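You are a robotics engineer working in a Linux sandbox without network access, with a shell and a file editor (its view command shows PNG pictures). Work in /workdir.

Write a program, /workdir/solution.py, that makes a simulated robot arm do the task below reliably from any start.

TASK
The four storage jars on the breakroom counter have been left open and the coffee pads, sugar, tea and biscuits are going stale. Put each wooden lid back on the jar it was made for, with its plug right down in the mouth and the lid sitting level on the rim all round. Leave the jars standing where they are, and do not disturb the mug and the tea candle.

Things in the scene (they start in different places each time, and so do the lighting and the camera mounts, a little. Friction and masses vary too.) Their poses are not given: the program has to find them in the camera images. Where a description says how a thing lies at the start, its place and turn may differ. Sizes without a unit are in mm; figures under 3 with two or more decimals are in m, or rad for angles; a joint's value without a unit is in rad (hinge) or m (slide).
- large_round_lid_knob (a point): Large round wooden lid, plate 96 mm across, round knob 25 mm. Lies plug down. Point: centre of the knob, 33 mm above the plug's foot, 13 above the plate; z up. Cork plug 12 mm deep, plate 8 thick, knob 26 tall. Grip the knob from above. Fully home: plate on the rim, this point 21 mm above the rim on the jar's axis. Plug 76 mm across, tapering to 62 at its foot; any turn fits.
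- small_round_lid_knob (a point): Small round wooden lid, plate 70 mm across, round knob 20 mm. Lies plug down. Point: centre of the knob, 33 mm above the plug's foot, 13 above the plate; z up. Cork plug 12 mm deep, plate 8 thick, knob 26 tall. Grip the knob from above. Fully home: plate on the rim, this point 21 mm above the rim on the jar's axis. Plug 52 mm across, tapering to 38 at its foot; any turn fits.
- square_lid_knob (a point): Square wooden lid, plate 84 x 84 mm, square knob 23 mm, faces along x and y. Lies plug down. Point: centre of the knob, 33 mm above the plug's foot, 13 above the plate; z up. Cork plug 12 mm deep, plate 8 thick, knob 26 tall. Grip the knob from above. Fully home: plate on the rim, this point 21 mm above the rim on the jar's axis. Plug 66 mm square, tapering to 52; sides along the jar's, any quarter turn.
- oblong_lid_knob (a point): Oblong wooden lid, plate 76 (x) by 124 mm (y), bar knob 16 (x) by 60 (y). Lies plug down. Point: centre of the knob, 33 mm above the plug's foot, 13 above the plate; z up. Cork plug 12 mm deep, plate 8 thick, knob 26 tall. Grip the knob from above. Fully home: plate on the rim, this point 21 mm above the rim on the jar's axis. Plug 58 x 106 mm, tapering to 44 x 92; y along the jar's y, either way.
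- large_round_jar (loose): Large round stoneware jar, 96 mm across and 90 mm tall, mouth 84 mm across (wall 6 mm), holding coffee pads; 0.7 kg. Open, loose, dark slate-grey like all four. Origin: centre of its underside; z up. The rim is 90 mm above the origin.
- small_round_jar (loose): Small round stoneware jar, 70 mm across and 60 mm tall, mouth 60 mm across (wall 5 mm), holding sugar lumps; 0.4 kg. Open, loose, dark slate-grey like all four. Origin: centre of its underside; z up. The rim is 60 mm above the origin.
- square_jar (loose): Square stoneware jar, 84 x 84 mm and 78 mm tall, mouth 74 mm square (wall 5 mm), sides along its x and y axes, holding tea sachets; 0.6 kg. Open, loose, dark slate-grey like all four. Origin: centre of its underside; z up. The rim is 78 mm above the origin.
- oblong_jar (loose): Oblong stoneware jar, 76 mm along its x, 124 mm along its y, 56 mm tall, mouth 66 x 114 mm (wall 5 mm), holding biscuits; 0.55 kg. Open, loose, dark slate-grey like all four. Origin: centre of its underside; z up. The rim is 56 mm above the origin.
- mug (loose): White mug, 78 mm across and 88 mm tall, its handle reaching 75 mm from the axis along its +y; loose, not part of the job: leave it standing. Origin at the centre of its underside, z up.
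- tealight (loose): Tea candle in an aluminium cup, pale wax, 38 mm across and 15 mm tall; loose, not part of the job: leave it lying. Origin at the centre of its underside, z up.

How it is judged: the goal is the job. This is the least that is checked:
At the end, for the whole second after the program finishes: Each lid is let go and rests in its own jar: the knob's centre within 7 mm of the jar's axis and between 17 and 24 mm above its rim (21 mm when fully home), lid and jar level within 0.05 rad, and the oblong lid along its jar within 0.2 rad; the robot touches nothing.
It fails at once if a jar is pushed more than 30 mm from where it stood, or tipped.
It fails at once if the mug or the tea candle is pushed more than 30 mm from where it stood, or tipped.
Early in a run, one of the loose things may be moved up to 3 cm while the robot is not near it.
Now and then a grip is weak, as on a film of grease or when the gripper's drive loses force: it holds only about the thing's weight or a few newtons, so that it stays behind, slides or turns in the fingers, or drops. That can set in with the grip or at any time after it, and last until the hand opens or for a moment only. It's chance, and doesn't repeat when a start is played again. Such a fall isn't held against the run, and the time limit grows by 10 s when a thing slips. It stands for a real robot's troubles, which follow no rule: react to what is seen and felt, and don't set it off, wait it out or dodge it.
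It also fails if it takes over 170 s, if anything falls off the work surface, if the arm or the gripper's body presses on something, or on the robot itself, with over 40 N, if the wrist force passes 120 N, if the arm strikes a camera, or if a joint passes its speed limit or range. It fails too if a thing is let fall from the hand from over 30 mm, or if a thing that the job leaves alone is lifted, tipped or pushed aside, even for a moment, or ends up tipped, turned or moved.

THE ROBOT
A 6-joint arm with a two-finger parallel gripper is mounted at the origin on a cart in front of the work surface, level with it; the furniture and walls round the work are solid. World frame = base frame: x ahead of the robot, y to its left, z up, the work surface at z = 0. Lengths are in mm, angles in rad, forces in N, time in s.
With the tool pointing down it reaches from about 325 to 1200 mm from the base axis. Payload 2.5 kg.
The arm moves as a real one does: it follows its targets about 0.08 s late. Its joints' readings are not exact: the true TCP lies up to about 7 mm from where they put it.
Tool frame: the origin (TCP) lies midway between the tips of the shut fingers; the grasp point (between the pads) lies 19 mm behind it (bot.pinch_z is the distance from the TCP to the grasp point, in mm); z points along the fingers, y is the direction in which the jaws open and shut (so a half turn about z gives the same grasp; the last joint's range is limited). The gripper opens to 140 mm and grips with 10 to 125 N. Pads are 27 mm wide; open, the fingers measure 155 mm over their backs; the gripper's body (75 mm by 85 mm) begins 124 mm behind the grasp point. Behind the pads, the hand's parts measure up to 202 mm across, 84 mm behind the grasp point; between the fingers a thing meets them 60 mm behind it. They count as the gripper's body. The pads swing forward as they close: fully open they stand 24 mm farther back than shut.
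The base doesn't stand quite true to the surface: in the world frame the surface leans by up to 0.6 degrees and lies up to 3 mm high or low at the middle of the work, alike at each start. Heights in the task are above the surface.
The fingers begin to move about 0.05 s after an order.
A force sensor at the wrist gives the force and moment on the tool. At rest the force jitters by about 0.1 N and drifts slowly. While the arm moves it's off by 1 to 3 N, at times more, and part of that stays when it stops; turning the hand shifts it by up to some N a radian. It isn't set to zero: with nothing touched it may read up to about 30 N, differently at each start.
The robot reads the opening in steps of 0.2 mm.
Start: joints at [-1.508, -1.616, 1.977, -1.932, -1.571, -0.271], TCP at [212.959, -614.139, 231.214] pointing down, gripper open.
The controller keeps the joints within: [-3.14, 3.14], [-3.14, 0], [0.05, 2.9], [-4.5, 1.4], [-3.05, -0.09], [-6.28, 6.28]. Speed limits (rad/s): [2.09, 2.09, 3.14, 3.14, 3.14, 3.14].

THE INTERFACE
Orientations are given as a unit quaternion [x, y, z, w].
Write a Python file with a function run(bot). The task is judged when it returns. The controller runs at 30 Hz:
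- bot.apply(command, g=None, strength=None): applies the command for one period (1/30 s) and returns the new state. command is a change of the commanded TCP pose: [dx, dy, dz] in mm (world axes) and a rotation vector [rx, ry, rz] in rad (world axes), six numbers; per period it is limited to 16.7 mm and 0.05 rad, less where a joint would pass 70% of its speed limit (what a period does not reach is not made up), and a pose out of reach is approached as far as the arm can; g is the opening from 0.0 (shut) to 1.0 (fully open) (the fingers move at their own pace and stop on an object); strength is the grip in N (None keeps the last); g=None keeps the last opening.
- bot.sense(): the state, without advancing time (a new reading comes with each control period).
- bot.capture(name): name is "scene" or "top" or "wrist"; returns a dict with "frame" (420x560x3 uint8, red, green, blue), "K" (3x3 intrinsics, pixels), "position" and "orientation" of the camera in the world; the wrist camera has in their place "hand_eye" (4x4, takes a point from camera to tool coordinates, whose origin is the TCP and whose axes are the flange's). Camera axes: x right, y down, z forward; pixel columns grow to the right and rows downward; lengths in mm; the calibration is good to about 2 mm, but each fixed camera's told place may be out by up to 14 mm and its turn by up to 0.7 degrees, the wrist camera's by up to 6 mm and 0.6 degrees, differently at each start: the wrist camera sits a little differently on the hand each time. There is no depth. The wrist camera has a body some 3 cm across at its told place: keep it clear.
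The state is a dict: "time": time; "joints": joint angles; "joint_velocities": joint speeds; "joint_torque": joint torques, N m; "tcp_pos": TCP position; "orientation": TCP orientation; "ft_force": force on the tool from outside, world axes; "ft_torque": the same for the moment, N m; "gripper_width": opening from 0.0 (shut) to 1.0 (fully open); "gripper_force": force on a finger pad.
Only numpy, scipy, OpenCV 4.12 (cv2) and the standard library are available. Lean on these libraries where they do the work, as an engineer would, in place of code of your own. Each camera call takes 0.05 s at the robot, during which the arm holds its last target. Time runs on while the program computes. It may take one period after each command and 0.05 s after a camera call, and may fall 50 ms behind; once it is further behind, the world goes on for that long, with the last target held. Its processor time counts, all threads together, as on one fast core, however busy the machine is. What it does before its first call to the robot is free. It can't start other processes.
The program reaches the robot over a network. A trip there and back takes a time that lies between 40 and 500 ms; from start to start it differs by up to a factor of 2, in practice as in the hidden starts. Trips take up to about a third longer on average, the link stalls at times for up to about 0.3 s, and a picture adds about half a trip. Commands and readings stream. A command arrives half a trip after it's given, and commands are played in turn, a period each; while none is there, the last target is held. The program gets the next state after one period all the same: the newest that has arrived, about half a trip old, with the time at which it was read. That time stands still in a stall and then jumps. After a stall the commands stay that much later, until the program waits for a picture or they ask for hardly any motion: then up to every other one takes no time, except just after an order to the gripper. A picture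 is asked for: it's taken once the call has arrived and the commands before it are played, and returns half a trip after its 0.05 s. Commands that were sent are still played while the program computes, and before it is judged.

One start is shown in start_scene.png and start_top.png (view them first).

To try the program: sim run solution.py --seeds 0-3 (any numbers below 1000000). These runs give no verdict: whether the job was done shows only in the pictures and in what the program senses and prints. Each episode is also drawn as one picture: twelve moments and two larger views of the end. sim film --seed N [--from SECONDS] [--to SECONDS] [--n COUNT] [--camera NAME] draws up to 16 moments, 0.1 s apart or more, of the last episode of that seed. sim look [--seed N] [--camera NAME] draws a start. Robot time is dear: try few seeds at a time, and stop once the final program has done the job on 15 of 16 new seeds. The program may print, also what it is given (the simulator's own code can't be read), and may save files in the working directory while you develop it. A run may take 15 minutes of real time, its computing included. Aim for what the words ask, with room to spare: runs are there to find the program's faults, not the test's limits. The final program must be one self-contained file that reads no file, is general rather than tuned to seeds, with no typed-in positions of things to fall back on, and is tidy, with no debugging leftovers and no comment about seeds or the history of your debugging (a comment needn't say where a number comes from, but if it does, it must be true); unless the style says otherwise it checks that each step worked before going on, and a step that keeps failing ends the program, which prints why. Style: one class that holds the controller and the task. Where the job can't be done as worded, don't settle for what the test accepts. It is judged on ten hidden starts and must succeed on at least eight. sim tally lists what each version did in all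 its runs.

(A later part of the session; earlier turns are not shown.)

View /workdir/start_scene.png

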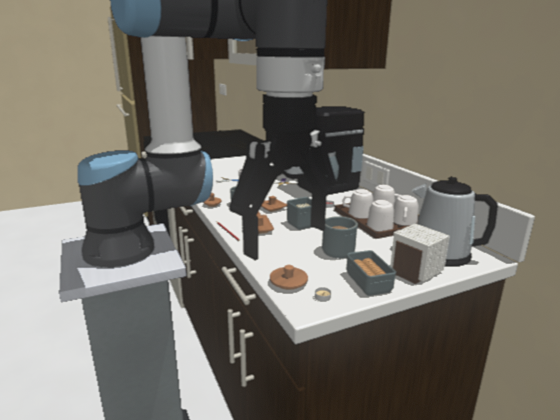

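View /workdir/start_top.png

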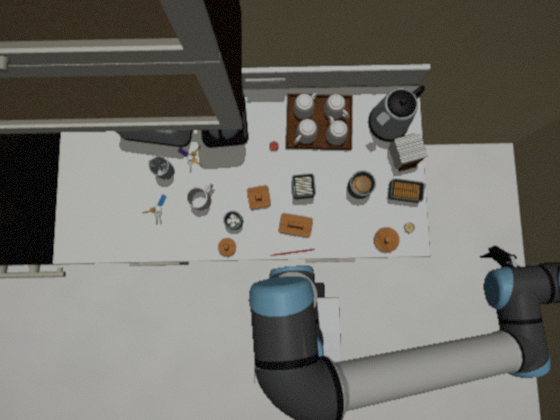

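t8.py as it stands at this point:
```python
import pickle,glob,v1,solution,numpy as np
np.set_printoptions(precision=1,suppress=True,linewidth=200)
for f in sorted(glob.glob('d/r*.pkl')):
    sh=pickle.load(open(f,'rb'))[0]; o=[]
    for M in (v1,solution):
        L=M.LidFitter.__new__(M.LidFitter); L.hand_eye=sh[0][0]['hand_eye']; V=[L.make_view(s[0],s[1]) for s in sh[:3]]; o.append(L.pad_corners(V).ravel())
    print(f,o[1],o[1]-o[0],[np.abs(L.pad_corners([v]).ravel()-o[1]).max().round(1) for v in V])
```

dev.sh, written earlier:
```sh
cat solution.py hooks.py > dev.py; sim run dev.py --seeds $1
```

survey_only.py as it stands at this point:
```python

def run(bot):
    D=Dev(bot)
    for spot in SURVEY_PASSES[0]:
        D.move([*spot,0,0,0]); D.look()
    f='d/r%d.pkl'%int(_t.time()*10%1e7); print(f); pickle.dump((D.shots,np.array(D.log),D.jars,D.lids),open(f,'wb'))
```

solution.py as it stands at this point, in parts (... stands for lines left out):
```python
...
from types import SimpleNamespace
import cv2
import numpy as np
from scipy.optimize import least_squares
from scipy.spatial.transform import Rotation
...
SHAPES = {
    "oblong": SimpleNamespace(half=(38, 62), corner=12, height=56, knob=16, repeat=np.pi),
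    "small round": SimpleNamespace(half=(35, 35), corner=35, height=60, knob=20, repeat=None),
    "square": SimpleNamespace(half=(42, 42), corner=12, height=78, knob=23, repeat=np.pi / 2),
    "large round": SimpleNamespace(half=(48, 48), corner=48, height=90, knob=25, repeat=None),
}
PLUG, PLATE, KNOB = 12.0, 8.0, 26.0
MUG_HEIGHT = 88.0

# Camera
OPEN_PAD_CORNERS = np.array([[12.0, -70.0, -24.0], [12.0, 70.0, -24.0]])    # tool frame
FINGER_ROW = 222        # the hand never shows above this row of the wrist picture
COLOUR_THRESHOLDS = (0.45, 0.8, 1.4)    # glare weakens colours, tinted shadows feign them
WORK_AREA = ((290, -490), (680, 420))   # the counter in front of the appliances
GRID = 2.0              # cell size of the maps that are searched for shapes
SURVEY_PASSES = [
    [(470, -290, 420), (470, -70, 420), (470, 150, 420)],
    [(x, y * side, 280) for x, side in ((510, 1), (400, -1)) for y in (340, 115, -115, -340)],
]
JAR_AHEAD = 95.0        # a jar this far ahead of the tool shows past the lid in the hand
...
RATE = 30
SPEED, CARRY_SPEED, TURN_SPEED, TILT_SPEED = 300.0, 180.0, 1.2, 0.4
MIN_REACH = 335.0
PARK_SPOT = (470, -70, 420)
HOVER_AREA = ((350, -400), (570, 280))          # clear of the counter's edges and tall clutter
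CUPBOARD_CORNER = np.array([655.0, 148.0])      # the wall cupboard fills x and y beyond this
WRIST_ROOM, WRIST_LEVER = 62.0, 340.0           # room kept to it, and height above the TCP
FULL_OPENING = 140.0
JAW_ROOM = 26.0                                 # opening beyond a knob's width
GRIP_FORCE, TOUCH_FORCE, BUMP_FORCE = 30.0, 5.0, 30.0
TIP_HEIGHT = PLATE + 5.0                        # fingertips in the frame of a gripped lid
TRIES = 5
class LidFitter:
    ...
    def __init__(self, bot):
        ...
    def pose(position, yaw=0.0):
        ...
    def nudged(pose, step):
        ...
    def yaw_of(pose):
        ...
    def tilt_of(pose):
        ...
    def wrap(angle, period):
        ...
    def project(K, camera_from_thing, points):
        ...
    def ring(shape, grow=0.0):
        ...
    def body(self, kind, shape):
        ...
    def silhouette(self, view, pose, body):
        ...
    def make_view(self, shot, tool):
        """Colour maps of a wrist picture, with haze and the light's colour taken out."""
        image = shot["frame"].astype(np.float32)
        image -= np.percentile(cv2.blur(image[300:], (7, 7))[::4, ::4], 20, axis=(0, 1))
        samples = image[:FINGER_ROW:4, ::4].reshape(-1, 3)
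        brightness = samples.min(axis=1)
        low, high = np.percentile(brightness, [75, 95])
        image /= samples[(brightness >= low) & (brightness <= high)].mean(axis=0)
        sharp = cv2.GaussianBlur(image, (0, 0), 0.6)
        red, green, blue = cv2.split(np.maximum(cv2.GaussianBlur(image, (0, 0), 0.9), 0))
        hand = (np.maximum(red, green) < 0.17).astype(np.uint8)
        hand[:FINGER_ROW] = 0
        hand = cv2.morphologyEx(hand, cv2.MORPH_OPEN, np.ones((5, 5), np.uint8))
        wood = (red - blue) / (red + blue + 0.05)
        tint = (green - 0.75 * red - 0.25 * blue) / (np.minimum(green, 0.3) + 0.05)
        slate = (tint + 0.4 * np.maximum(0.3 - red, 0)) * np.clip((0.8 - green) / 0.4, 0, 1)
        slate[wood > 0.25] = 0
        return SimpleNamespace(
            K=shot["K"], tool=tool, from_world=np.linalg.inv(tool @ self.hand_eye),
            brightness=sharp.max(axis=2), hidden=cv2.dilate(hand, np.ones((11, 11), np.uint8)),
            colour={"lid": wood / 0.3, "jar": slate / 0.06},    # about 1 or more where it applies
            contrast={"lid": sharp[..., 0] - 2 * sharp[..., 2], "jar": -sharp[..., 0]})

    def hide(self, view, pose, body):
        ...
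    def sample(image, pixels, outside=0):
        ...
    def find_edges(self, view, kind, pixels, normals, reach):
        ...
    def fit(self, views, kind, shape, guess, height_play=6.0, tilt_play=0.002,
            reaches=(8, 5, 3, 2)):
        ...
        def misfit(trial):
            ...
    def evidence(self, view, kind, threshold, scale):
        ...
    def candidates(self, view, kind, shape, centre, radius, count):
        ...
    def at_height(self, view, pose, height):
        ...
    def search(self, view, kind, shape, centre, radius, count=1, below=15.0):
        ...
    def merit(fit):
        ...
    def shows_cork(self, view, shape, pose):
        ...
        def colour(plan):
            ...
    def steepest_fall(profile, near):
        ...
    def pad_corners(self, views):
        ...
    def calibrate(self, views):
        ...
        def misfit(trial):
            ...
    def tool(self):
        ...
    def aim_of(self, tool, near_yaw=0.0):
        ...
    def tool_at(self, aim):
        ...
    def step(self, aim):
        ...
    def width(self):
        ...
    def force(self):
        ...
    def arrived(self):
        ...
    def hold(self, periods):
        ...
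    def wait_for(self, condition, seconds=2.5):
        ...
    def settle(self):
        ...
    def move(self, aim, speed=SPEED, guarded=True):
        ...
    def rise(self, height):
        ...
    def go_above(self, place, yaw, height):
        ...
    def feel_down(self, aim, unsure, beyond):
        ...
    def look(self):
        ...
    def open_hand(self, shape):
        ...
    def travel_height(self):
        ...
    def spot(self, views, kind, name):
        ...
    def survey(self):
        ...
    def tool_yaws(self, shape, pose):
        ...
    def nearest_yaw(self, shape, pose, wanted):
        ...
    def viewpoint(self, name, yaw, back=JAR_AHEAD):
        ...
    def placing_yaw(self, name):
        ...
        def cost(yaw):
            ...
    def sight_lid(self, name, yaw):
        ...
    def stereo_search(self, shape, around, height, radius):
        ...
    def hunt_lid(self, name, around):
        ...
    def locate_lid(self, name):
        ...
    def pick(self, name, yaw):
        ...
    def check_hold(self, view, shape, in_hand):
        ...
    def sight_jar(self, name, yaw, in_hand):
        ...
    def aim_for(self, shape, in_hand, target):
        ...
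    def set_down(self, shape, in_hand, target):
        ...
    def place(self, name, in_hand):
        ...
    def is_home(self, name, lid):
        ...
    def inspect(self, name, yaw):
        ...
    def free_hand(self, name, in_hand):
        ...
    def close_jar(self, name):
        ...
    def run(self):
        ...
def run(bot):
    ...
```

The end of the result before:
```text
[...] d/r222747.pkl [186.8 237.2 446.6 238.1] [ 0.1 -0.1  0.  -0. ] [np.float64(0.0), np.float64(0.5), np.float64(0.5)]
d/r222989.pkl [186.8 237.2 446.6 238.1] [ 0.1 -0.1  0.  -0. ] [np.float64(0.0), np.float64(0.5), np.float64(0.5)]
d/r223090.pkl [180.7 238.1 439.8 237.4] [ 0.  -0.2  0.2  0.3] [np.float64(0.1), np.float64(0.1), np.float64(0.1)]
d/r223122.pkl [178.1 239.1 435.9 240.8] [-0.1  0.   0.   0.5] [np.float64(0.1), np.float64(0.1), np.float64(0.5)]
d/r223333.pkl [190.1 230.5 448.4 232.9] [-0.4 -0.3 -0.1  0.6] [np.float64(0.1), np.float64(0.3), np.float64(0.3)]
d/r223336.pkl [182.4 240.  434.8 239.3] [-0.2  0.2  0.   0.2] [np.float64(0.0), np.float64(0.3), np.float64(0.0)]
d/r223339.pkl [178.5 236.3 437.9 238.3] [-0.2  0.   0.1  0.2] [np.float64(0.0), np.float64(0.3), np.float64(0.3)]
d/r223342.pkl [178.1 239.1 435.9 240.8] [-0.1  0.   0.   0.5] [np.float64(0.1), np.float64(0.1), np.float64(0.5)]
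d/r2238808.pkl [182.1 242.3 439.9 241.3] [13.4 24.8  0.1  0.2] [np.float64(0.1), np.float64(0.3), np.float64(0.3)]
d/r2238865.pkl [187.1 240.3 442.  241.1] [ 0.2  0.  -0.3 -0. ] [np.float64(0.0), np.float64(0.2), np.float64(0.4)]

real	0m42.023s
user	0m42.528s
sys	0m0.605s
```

```bash
cd /workdir; python3 - <<'E'
s=open('solution.py').read()
a='''        hand = cv2.morphologyEx(hand, cv2.MORPH_OPEN, np.ones((5, 5), np.uint8))
'''
assert a in s
s=s.replace(a,a+'''        labels = cv2.connectedComponents(hand)[1]
        hand *= np.isin(labels, labels[-1])     # the hand reaches in from the bottom edge
''').replace("FINGER_ROW = 222","FINGER_ROW = 210")
open('solution.py','w').write(s)
E
mkdir -p d/old; mv d/r*.pkl d/old; cat solution.py hooks.py survey_only.py | sed "s/%int(_t.time()\*10%1e7)/%np.random.default_rng().integers(1e8)/" > sv.py; sim run sv.py --seeds 200-215 | grep -E "pkl|seed.*ran" | paste - - | cut -c1-80; python3 replay.py;  python3 t8.py
```

```text
seed 200: ran (8.07 s)	    d/r47858750.pkl
seed 201: ran (8.27 s)	    d/r79179514.pkl
seed 202: ran (7.65 s)	    d/r88752239.pkl
seed 203: ran (8.11 s)	    d/r37763788.pkl
seed 204: ran (7.63 s)	    d/r10632340.pkl
seed 205: ran (7.57 s)	    d/r65833114.pkl
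seed 206: ran (7.35 s)	    d/r19385576.pkl
seed 207: ran (8.02 s)	    d/r14563803.pkl
seed 208: ran (7.6 s)	    d/r75772303.pkl
seed 209: ran (7.62 s)	    d/r65006456.pkl
seed 210: ran (8.06 s)	    d/r8919030.pkl
seed 211: ran (8.21 s)	    d/r47934181.pkl
seed 212: ran (8.11 s)	    d/r39263925.pkl
seed 213: ran (8.14 s)	    d/r37696356.pkl
seed 214: ran (7.76 s)	    d/r87037151.pkl
seed 215: ran (8.08 s)	    d/r66131930.pkl
d/r10632340.pkl
   jar oblong [ 561. -316.] ['[ 561. -316.] 0.93/1.00 dz-6', '[ 562. -316.] 0.86/1.00 dz-5']
   jar small round [576. 225.] ['[576. 225.] 0.99/1.00 dz-3']
   jar square [ 428. -370.] ['[ 428. -370.] 0.99/1.00 dz-5']
   jar large round [590.   2.] ['[589.  -1.] 0.98/1.00 dz0', '[590.   2.] 1.00/1.00 dz-2']
d/r14563803.pkl
   jar oblong [518. 286.] ['[518. 286.] 1.00/1.00 dz-5']
   jar small round [ 643. -203.] ['[ 643. -203.] 0.97/1.00 dz-3', '[ 643. -203.] 0.97/1.00 dz-8']
   jar square [628.  -2.] ['[628.  -2.] 0.99/1.00 dz-2', '[629.  -0.] 0.96/1.00 dz-3']
   jar large round [ 524. -387.] ['[ 524. -387.] 0.96/1.00 dz-0']
d/r19385576.pkl
   jar oblong [ 628. -105.] ['[ 628. -105.] 0.98/1.00 dz-5', '[ 629. -104.] 0.96/1.00 dz-3']
   jar small round [ 610. -306.] ['[ 610. -306.] 0.86/1.00 dz-2']
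   jar square [477. 114.] ['[477. 114.] 1.00/1.00 dz-4', '[478. 116.] 0.97/1.00 dz-4']
   jar large round [ 490. -266.] ['[ 489. -269.] 0.73/1.00 dz-30', '[ 490. -266.] 0.98/1.00 dz-3']
d/r37696356.pkl
   jar oblong [452. 291.] ['[452. 291.] 0.97/1.00 dz-5']
   jar small round [ 440. -381.] ['[ 440. -381.] 0.99/1.00 dz-5']
   jar square [ 535. -133.] ['[ 535. -133.] 1.00/1.00 dz-3', '[ 534. -132.] 1.00/1.00 dz1']
   jar large round [613. -37.] ['[611. -43.] 0.83/1.00 dz-2', '[613. -37.] 0.93/1.00 dz3', '[611. -31.] 0.85/1.00 dz-7']
d/r37763788.pkl
   jar oblong [ 617. -246.] ['[ 617. -246.] 0.99/1.00 dz-1', '[ 617. -246.] 0.98/1.00 dz-6']
   jar small round [611.  20.] ['[611.  20.] 0.98/1.00 dz-3', '[612.  21.] 0.98/1.00 dz-6']
   jar square [ 497. -363.] ['[ 497. -363.] 1.00/1.00 dz-3']
   jar large round [580. 285.] ['[580. 285.] 0.99/1.00 dz-1']
d/r39263925.pkl
   jar oblong [ 592. -249.] ['[ 589. -248.] 0.75/1.00 dz11', '[ 592. -249.] 0.91/1.00 dz-2']
   jar small round [597. -59.] ['[596. -62.] 0.91/1.00 dz-12', '[595. -60.] 0.92/1.00 dz1', '[597. -59.] 0.97/1.00 dz-5']
   jar square [ 502. -392.] ['[ 502. -392.] 0.98/1.00 dz-3']
   jar large round [612. 134.] ['[612. 134.] 1.00/1.00 dz-4', '[613. 137.] 0.96/1.00 dz3']
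d/r47858750.pkl
   jar oblong [ 606. -280.] ['[ 606. -280.] 0.99/1.00 dz-3', '[ 606. -280.] 1.00/1.00 dz-7']
   jar small round [460. 157.] ['[460. 157.] 0.99/1.00 dz-10', '[461. 159.] 0.99/1.00 dz-7']
   jar square [608.  37.] ['[608.  37.] 1.00/1.00 dz-5', '[609.  39.] 1.00/1.00 dz-4']
   jar large round [ 625. -130.] ['[ 625. -130.] 1.00/1.00 dz-2', '[ 626. -130.] 0.97/1.00 dz-0']
d/r47934181.pkl
   jar oblong [548. 210.] ['[548. 210.] 0.99/1.00 dz-6']
   jar small round [619.   2.] ['[619.   2.] 0.99/1.00 dz-4', '[620.   4.] 0.99/1.00 dz-10']
   jar square [ 557. -327.] ['[ 557. -327.] 1.00/1.00 dz-4']
   jar large round [ 617. -201.] ['[ 617. -201.] 0.98/1.00 dz-1', '[ 619. -198.] 0.88/1.00 dz-27']
d/r65006456.pkl
   jar oblong [ 592. -125.] ['[ 592. -125.] 1.00/1.00 dz-3', '[ 592. -124.] 0.88/1.00 dz-1']
   jar small round [ 652. -300.] ['[ 651. -300.] 0.94/1.00 dz-6', '[ 652. -300.] 0.98/1.00 dz-9']
   jar square [ 494. -347.] ['[ 494. -347.] 0.98/1.00 dz-1']
   jar large round [583.  87.] ['[582.  86.] 0.94/1.00 dz-2', '[583.  87.] 0.96/1.00 dz-1']
d/r65833114.pkl
   jar oblong [ 601. -145.] ['[ 601. -145.] 1.00/1.00 dz-4', '[ 602. -143.] 0.98/1.00 dz-3']
   jar small round [ 517. -369.] ['[ 517. -369.] 0.99/1.00 dz-5']
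   jar square [599.  60.] ['[599.  60.] 1.00/1.00 dz-3', '[600.  62.] 1.00/1.00 dz-2']
   jar large round [605. 191.] ['[605. 191.] 1.00/1.00 dz-0']
d/r66131930.pkl
   jar oblong [ 623. -263.] ['[ 623. -263.] 0.99/1.00 dz-4', '[ 623. -262.] 0.98/1.00 dz-8']
   jar small round [513. 187.] ['[513. 187.] 0.94/1.00 dz-3']
   jar square [ 509. -441.] ['[ 509. -441.] 0.97/1.00 dz-5']
   jar large round [622.  45.] ['[622.  45.] 0.98/1.00 dz-0', '[620.  45.] 0.83/1.00 dz-30']
d/r75772303.pkl
   jar oblong [527. 260.] ['[527. 260.] 0.99/1.00 dz-2']
   jar small round [554.  52.] ['[554.  52.] 0.99/1.00 dz-3', '[554.  54.] 0.98/1.00 dz-7']
   jar square [ 618. -148.] ['[ 618. -148.] 0.96/1.00 dz-3', '[ 618. -147.] 0.95/1.00 dz-2']
   jar large round [ 474. -426.] ['[ 474. -426.] 0.99/1.00 dz-2']
d/r79179514.pkl
   jar oblong [ 496. -200.] ['[ 496. -201.] 0.98/1.00 dz-3', '[ 496. -200.] 1.00/1.00 dz-2']
   jar small round [493. 266.] ['[493. 266.] 1.00/1.00 dz-6']
   jar square [ 441. -399.] ['[ 441. -399.] 0.99/1.00 dz-2']
   jar large round [629.  -9.] ['[629.  -9.] 0.92/1.00 dz1', '[628.  -3.] 0.85/1.00 dz-7']
d/r87037151.pkl
   jar oblong [ 501. -319.] ['[ 501. -319.] 0.99/1.00 dz-3']
   jar small round [ 515. -459.] ['[ 515. -459.] 0.96/1.00 dz-8']
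   jar square [ 629. -108.] ['[ 629. -110.] 0.99/1.00 dz-6', '[ 629. -108.] 1.00/1.00 dz-2']
   jar large round [581. 287.] ['[581. 287.] 0.94/1.00 dz-2']
d/r88752239.pkl
   jar oblong [540. 187.] ['[540. 187.] 0.71/1.00 dz-7']
   jar small round [ 463. -158.] ['[ 463. -158.] 0.99/1.00 dz-8', '[ 464. -157.] 0.93/1.00 dz-8']
   jar square [574.  54.] ['[574.  54.] 1.00/1.00 dz-2', '[575.  56.] 0.99/1.00 dz-4']
   jar large round [ 513. -382.] ['[ 513. -382.] 0.97/1.00 dz2']
d/r8919030.pkl
   jar oblong [ 613. -121.] ['[ 612. -121.] 0.98/1.00 dz-1', '[ 613. -121.] 1.00/1.00 dz-3']
   jar small round [ 534. -449.] ['[ 534. -449.] 0.93/1.00 dz-2']
   jar square [550. 270.] ['[550. 270.] 1.00/1.00 dz-4']
   jar large round [ 462. -183.] ['[ 462. -183.] 0.96/1.00 dz-2', '[ 462. -183.] 0.95/1.00 dz-1']
d/r10632340.pkl [179.5 237.5 433.  236.3] [-0.2  0.2 -0.1  0.2] [np.float64(0.1), np.float64(0.4), np.float64(0.4)]
d/r14563803.pkl [173.9 227.2 431.9 228.3] [-0.   0.2  0.   0.2] [np.float64(0.0), np.float64(0.1), np.float64(0.1)]
d/r19385576.pkl [181.8 231.9 436.6 229.9] [0.1 0.1 0.1 0. ] [np.float64(0.1), np.float64(0.4), np.float64(0.5)]
d/r37696356.pkl [182.7 237.9 439.7 239.2] [-0.5  0.1 -0.1 -0.2] [np.float64(0.1), np.float64(0.1), np.float64(22.7)]
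d/r37763788.pkl [185.7 234.9 434.8 235.1] [ 0.3  0.1 -0.   0. ] [np.float64(0.2), np.float64(0.2), np.float64(0.4)]
d/r39263925.pkl [175.9 248.2 432.1 247.3] [8.  7.9 0.1 0.2] [np.float64(0.2), np.float64(0.2), np.float64(0.1)]
d/r47858750.pkl [178.9 233.7 433.1 231.3] [0.  0.2 0.  0.2] [np.float64(0.0), np.float64(0.2), np.float64(0.1)]
d/r47934181.pkl [180.  231.6 436.9 233.5] [0.3 0.  0.  0.1] [np.float64(0.2), np.float64(0.0), np.float64(0.0)]
d/r65006456.pkl [177.9 238.  437.6 237.3] [-0.   0.2  0.   0.2] [np.float64(0.0), np.float64(0.4), np.float64(0.3)]
d/r65833114.pkl [174.9 229.  435.4 230.3] [-0.   0.2 -0.2  0.2] [np.float64(0.1), np.float64(0.1), np.float64(0.2)]
d/r66131930.pkl [182.  234.3 436.1 233.3] [ 0.  -0.  -0.   0.4] [np.float64(0.0), np.float64(0.2), np.float64(0.3)]
d/r75772303.pkl [185.1 233.4 446.  235.1] [23.4 19.1 -0.   0. ] [np.float64(0.0), np.float64(0.1), np.float64(0.2)]
d/r79179514.pkl [181.3 235.  434.9 237.4] [-0.2  0.2  0.1  0.3] [np.float64(0.1), np.float64(0.1), np.float64(0.1)]
d/r87037151.pkl [184.9 232.3 440.8 233.4] [-0. -0.  0.  0.] [np.float64(0.1), np.float64(0.1), np.float64(0.2)]
d/r88752239.pkl [178.9 242.7 431.6 242.4] [ 0.7 -0.3  0.   0. ] [np.float64(0.3), np.float64(0.3), np.float64(0.3)]
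d/r8919030.pkl [188.1 242.  442.8 240.3] [-0.1  0.2  0.3  0.2] [np.float64(0.0), np.float64(0.1), np.float64(0.1)]
```

```bash
cd /workdir; sh dev.sh 202,205,212,214
```

```text
seed 202: ran (91.02 s, 1.84 s of it while the program computed)
  peaks (forces smoothed over 0.04 s; joint_speed as a share of its limit): {'wrist_N': 13.85, 'joint_speed': 0.51}
  printed:
    6.1 survey [ 2.2  2.3 -1.9] [[540.0, 187.0], [463.0, -158.0], [574.0, 54.0], [513.0, -382.0], [357.0, -341.0], [540.0, -80.0], [396.0, 293.0], [437.0, 15.0]]
    12.0  lid True [ 332.1 -326.1    8.9] y150.8 t0.0 m0.97 s0.77 yaw 61
    19.8  hold [ 0.5 -0.1 12.8] y-90.1 t0.1 m0.83 s0.66 w14.6 f30.0
    19.8  jar [539.8 189.6  51.6] y99.9 t0.0 m1.00 s0.70
    21.4  hold [ 0.7 -0.1 12.6] y-90.1 t0.0 m0.97 s0.66 w14.6 f30.0
    26.6  feel left 0.3 [-1.5  0.1  8.6]
    30.2  home True [ 0.2 -0.9 -0.6] [540.1 188.7  51.1] y100.0 t1.2 m0.89 s0.85
    oblong lid: home at 30 s, 0.9 mm off the axis, -0.6 mm from the rim
    32.2  lid True [540.  -76.3   6.2] y-0.0 t0.0 m1.00 s0.93 yaw -0
    38.3  hold [-0.7  0.1 16.9] y-0.0 t0.1 m0.98 s0.67 w17.5 f33.4
    38.3  jar [ 463.1 -154.5   55.4] y-0.0 t0.0 m0.98 s1.00
    39.9  hold [-0.7  0.1 16.8] y-0.0 t0.2 m1.00 s0.67 w17.5 f33.4
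    44.4  feel left 0.4 [-0.9  0.6  6.5]
    48.0  home True [ 0.4 -0.9 -0.3] [ 463.6 -155.4   55. ] y0.0 t2.0 m0.98 s0.92
    small round lid: home at 48 s, 1.0 mm off the axis, -0.3 mm from the rim
    50.7  lid True [394.4 296.6   7.3] y6.5 t0.0 m0.99 s0.88 yaw 6
    56.9  hold [-0.6  0.2 13.6] y0.1 t0.1 m0.50 s0.69 w21.7 f29.3
    56.9  jar [575.   58.5  74.3] y51.9 t0.0 m0.99 s1.00
    58.6  hold [-0.3  0.2 13.2] y-0.1 t0.1 m0.97 s0.66 w21.7 f29.3
    62.9  feel left -0.1 [-1.2  0.3  6.8]
    66.3  home True [ 0.2 -0.5 -0.2] [575.2  58.1  74.1] y51.9 t1.0 m0.99 s0.84
    square lid: home at 66 s, 0.5 mm off the axis, -0.2 mm from the rim
    68.3  lid True [436.7  17.9   6.6] y-0.0 t0.0 m0.99 s0.92 yaw -0
    75.8  hold [-0.3  0.1 12.4] y0.0 t0.0 m0.96 s0.70 w23.0 f29.3
    75.8  jar [ 513.7 -380.8   86.8] y0.0 t0.0 m0.90 s1.00
    77.5  hold [-0.2  0.1 12.4] y0.0 t0.0 m0.99 s0.70 w23.0 f29.3
    83.6  feel left -3.7 [-0.4  1.3  7.2]
    87.2  home True [-0.2 -0.7 -1. ] [ 513.6 -381.5   85.9] y-0.0 t1.1 m0.99 s0.88
    large round lid: home at 87 s, 0.8 mm off the axis, -1.0 mm from the rim
    d/r224205.pkl
seed 205: ran (84.58 s, 1.98 s of it while the program computed)
  peaks (forces smoothed over 0.04 s; joint_speed as a share of its limit): {'wrist_N': 14.31, 'joint_speed': 0.43}
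  printed:
    6.0 survey [-5.8  2.8  2.7] [[601.0, -145.0], [517.0, -369.0], [599.0, 60.0], [605.0, 191.0], [375.0, -284.0], [505.0, -28.0], [467.0, -193.0], [482.0, 141.0]]
    12.2  lid True [ 368.5 -258.     9.6] y121.7 t0.0 m0.99 s0.75 yaw -148
    18.7  hold [-0.2 -0.1 12.8] y89.9 t0.0 m0.63 s0.59 w14.6 f30.0
    18.7  jar [ 604.4 -140.4   52.4] y4.6 t0.0 m0.97 s0.67
    20.4  hold [ 0.2 -0.1 13. ] y90.0 t0.2 m0.98 s0.62 w14.6 f29.9
    24.9  feel left 1.0 [-1.5  0.8 10.5]
    28.4  home True [-0.  -0.1  0.9] [ 604.4 -140.5   53.2] y4.7 t0.9 m0.99 s0.76
    oblong lid: home at 28 s, 0.1 mm off the axis, +0.9 mm from the rim
    30.7  lid True [505.7 -26.6   6.2] y-0.0 t0.0 m0.99 s0.94 yaw -0
    37.5  hold [ 0.5  0.1 11.9] y-0.0 t0.1 m0.98 s0.67 w18.0 f29.2
    37.5  jar [ 518.2 -367.8   55.1] y-0.0 t0.0 m1.00 s1.00
    39.0  hold [ 0.6  0.1 11.8] y-0.0 t0.1 m1.00 s0.67 w18.0 f29.2
    43.1  feel left 1.4 [-0.7  1.2  7.5]
    46.7  home True [-0.2 -0.7  0.6] [ 517.9 -368.5   55.7] y0.0 t1.6 m0.97 s0.91
    small round lid: home at 47 s, 0.7 mm off the axis, +0.6 mm from the rim
    48.5  lid True [ 468.4 -192.1    9.5] y3.9 t0.0 m0.98 s0.88 yaw 4
    54.8  hold [ 0.8  0.1 13.4] y0.1 t0.0 m0.77 s0.67 w21.5 f29.5
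    54.8  jar [601.4  62.9  73.6] y80.8 t0.1 m0.97 s1.00
    56.4  hold [ 0.9  0.1 13.3] y0.0 t0.1 m1.00 s0.67 w21.5 f29.5
    60.1  feel left 1.0 [-1.5  0.2  9.1]
    63.5  home True [-0.1 -0.6  0.5] [601.2  62.3  74.1] y80.8 t1.1 m0.97 s0.84
    square lid: home at 63 s, 0.6 mm off the axis, +0.5 mm from the rim
    65.6  lid True [483.5 145.3   6.3] y-0.0 t0.0 m0.99 s0.90 yaw -60
    71.6  hold [-0.2  0.1 12.3] y-60.0 t0.1 m1.00 s0.67 w23.0 f29.3
    71.6  jar [607.  194.7  85.1] y-0.0 t0.0 m0.88 s0.93
    73.2  hold [-0.1  0.1 12.6] y-60.0 t0.1 m0.98 s0.67 w23.0 f29.3
    77.4  feel left 1.1 [-1.2 -0.5  6.9]
    80.8  home True [ 0.1 -0.2 -0.3] [607.1 194.5  84.8] y-0.0 t0.9 m0.98 s0.86
    large round lid: home at 81 s, 0.2 mm off the axis, -0.3 mm from the rim
    d/r224194.pkl
seed 212: ran (98.62 s, 2.06 s of it while the program computed)
  peaks (forces smoothed over 0.04 s; joint_speed as a share of its limit): {'wrist_N': 12.46, 'joint_speed': 0.43}
  printed:
    6.5 survey [3.9 3.1 1.3] [[592.0, -249.0], [597.0, -59.0], [502.0, -392.0], [612.0, 134.0], [347.0, -322.0], [441.0, 154.0], [499.0, 48.0], [429.0, -172.0]]
    12.8  lid True [ 343.6 -303.8    9.9] y158.5 t0.0 m0.97 s0.77 yaw 69
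    19.6  hold [ 1.3 -0.1 13.2] y-90.1 t0.1 m0.78 s0.66 w14.6 f29.7
    19.6  jar [ 594.2 -250.4   52.2] y161.0 t0.0 m0.98 s0.69
    21.4  hold [ 1.5 -0.1 13.1] y-90.0 t0.1 m0.97 s0.66 w14.6 f29.7
    27.1  feel left 1.7 [-1.7  1.5  8.8]
    31.0  home True [ 0.1 -1.2  0.7] [ 594.2 -251.5   52.9] y161.0 t1.5 m0.98 s0.85
    oblong lid: home at 31 s, 1.2 mm off the axis, +0.7 mm from the rim
    33.9  lid True [442.4 157.1   5.9] y-0.0 t0.0 m0.96 s0.96 yaw -0
    40.7  hold [ 0.5  0.1 12.3] y-0.0 t0.1 m1.00 s0.67 w18.0 f29.2
    40.7  jar [598.7 -58.9  54.6] y-0.0 t0.0 m0.97 s1.00
    42.5  hold [ 0.5  0.1 12. ] y-0.0 t0.2 m1.00 s0.67 w18.0 f29.2
    48.6  feel left 1.1 [-1.5  1.2  9.3]
    52.6  home True [-0.  -0.7  0.2] [598.7 -59.5  54.8] y-0.0 t0.2 m0.98 s0.93
    small round lid: home at 53 s, 0.7 mm off the axis, +0.2 mm from the rim
    55.1  lid True [502.3  52.2   8.1] y17.5 t0.0 m0.99 s0.89 yaw -73
    62.8  hold [ 0.5  0.1 12.6] y-90.1 t0.1 m0.91 s0.68 w21.7 f29.3
    62.8  jar [ 504.2 -389.8   75.3] y39.2 t0.0 m0.99 s1.00
    64.5  hold [ 0.5  0.1 12.5] y-90.1 t0.2 m0.98 s0.68 w21.7 f29.3
    69.6  feel left 0.8 [-1.1  1.1  9.2]
    73.4  home True [-0.5 -0.3 -0.2] [ 503.7 -390.1   75.1] y39.3 t0.9 m0.98 s0.85
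    square lid: home at 73 s, 0.6 mm off the axis, -0.2 mm from the rim
    75.5  lid True [ 431.1 -169.1    8.4] y0.0 t0.0 m0.99 s0.92 yaw -45
    83.4  hold [ 0.5  0.2 12.9] y-45.0 t0.1 m1.00 s0.71 w23.0 f29.3
    83.4  jar [616.2 139.4  85.5] y-0.0 t0.0 m0.96 s1.00
    85.1  hold [ 0.6  0.2 13. ] y-45.0 t0.1 m0.99 s0.71 w23.0 f29.3
    90.8  feel left 2.3 [-0.8 -0.6  6. ]
    94.8  home True [-0.  -0.3 -0.7] [616.2 139.1  84.9] y0.0 t0.9 m0.96 s0.86
    large round lid: home at 95 s, 0.3 mm off the axis, -0.7 mm from the rim
    d/r224205.pkl
seed 214: ran (99.34 s, 2.02 s of it while the program computed)
  peaks (forces smoothed over 0.04 s; joint_speed as a share of its limit): {'wrist_N': 12.22, 'joint_speed': 0.51}
  printed:
    6.1 survey [-3.3 -1.2 -0.5] [[501.0, -319.0], [515.0, -459.0], [629.0, -108.0], [581.0, 287.0], [423.0, 246.0], [505.0, 36.0], [412.0, -70.0], [500.0, -172.0]]
    10.0  lid True [424.  249.4   7.7] y78.2 t0.0 m0.99 s0.83 yaw -12
    18.6  hold [ 0.3  0.1 13.1] y-90.1 t0.1 m0.79 s0.64 w14.6 f29.6
    18.6  jar [ 503.3 -319.3   51.9] y121.5 t0.0 m0.97 s0.70
    20.4  hold [ 0.4  0.1 13.2] y-90.0 t0.1 m1.00 s0.64 w14.6 f29.6
    25.0  feel left 1.7 [-0.7  0.8 10. ]
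    28.6  home True [-0.6 -1.1  0.3] [ 502.7 -320.4   52.3] y121.4 t2.0 m0.97 s0.83
    oblong lid: home at 29 s, 1.2 mm off the axis, +0.3 mm from the rim
    31.0  lid True [506.8  40.1   5.9] y-0.0 t0.0 m1.00 s0.90 yaw -45
    small round lid: the lid slipped out of the fingers
    40.9  lid True [506.2  39.5   5.8] y-0.0 t0.0 m1.00 s0.92 yaw -45
    48.3  hold [ 0.3  0.2 12.2] y-45.0 t0.0 m0.70 s0.67 w18.0 f29.2
    48.3  jar [ 518.4 -456.3   56.1] y0.0 t0.0 m0.94 s1.00
    50.1  hold [ 0.4  0.1 12. ] y-45.0 t0.0 m0.98 s0.67 w18.0 f29.2
    54.9  feel left 0.4 [-0.5  0.9  7.2]
    58.5  home True [-0.5 -0.5 -0.5] [ 517.9 -456.9   55.6] y-0.0 t1.4 m0.98 s0.91
    small round lid: home at 59 s, 0.7 mm off the axis, -0.5 mm from the rim
    60.9  lid True [414.5 -66.3   8.8] y34.0 t0.0 m0.96 s0.86 yaw -56
    66.7  hold [ 0.2  0.1 13.3] y-89.9 t0.1 m0.81 s0.66 w21.5 f29.2
    66.7  jar [ 632.3 -106.    74.2] y67.0 t0.0 m1.00 s1.00
    68.3  hold [ 0.4  0.1 13.1] y-90.0 t0.0 m1.00 s0.66 w21.5 f29.2
    72.4  feel left 0.9 [-1.4  0.9 10.1]
    76.0  home True [-0.5 -0.6 -0.3] [ 631.8 -106.6   73.9] y67.1 t0.7 m0.94 s0.84
    square lid: home at 76 s, 0.8 mm off the axis, -0.3 mm from the rim
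    78.4  lid True [ 503.  -172.1    7.2] y-0.0 t0.0 m1.00 s0.93 yaw 45
    85.9  hold [ 1.6  0.1 12. ] y45.0 t0.2 m1.00 s0.68 w23.0 f29.2
    85.9  jar [584.  289.2  83.9] y-0.0 t0.0 m0.95 s1.00
    87.6  hold [ 1.7  0.1 12.1] y45.0 t0.4 m0.97 s0.67 w23.0 f29.2
    92.1  feel left 0.8 [-1.7 -0.1 10.3]
    95.7  home True [ 0.2 -0.9 -0.5] [584.2 288.3  83.4] y-0.0 t2.1 m0.99 s0.88
    large round lid: home at 96 s, 0.9 mm off the axis, -0.5 mm from the rim
    d/r224213.pkl
seed 202 drawn, picture: /workdir/pics/film_46_202.png
seed 205 drawn, picture: /workdir/pics/film_46_205.png
seed 212 drawn, picture: /workdir/pics/film_46_212.png
seed 214 drawn, picture: /workdir/pics/film_46_214.png
4 run
```

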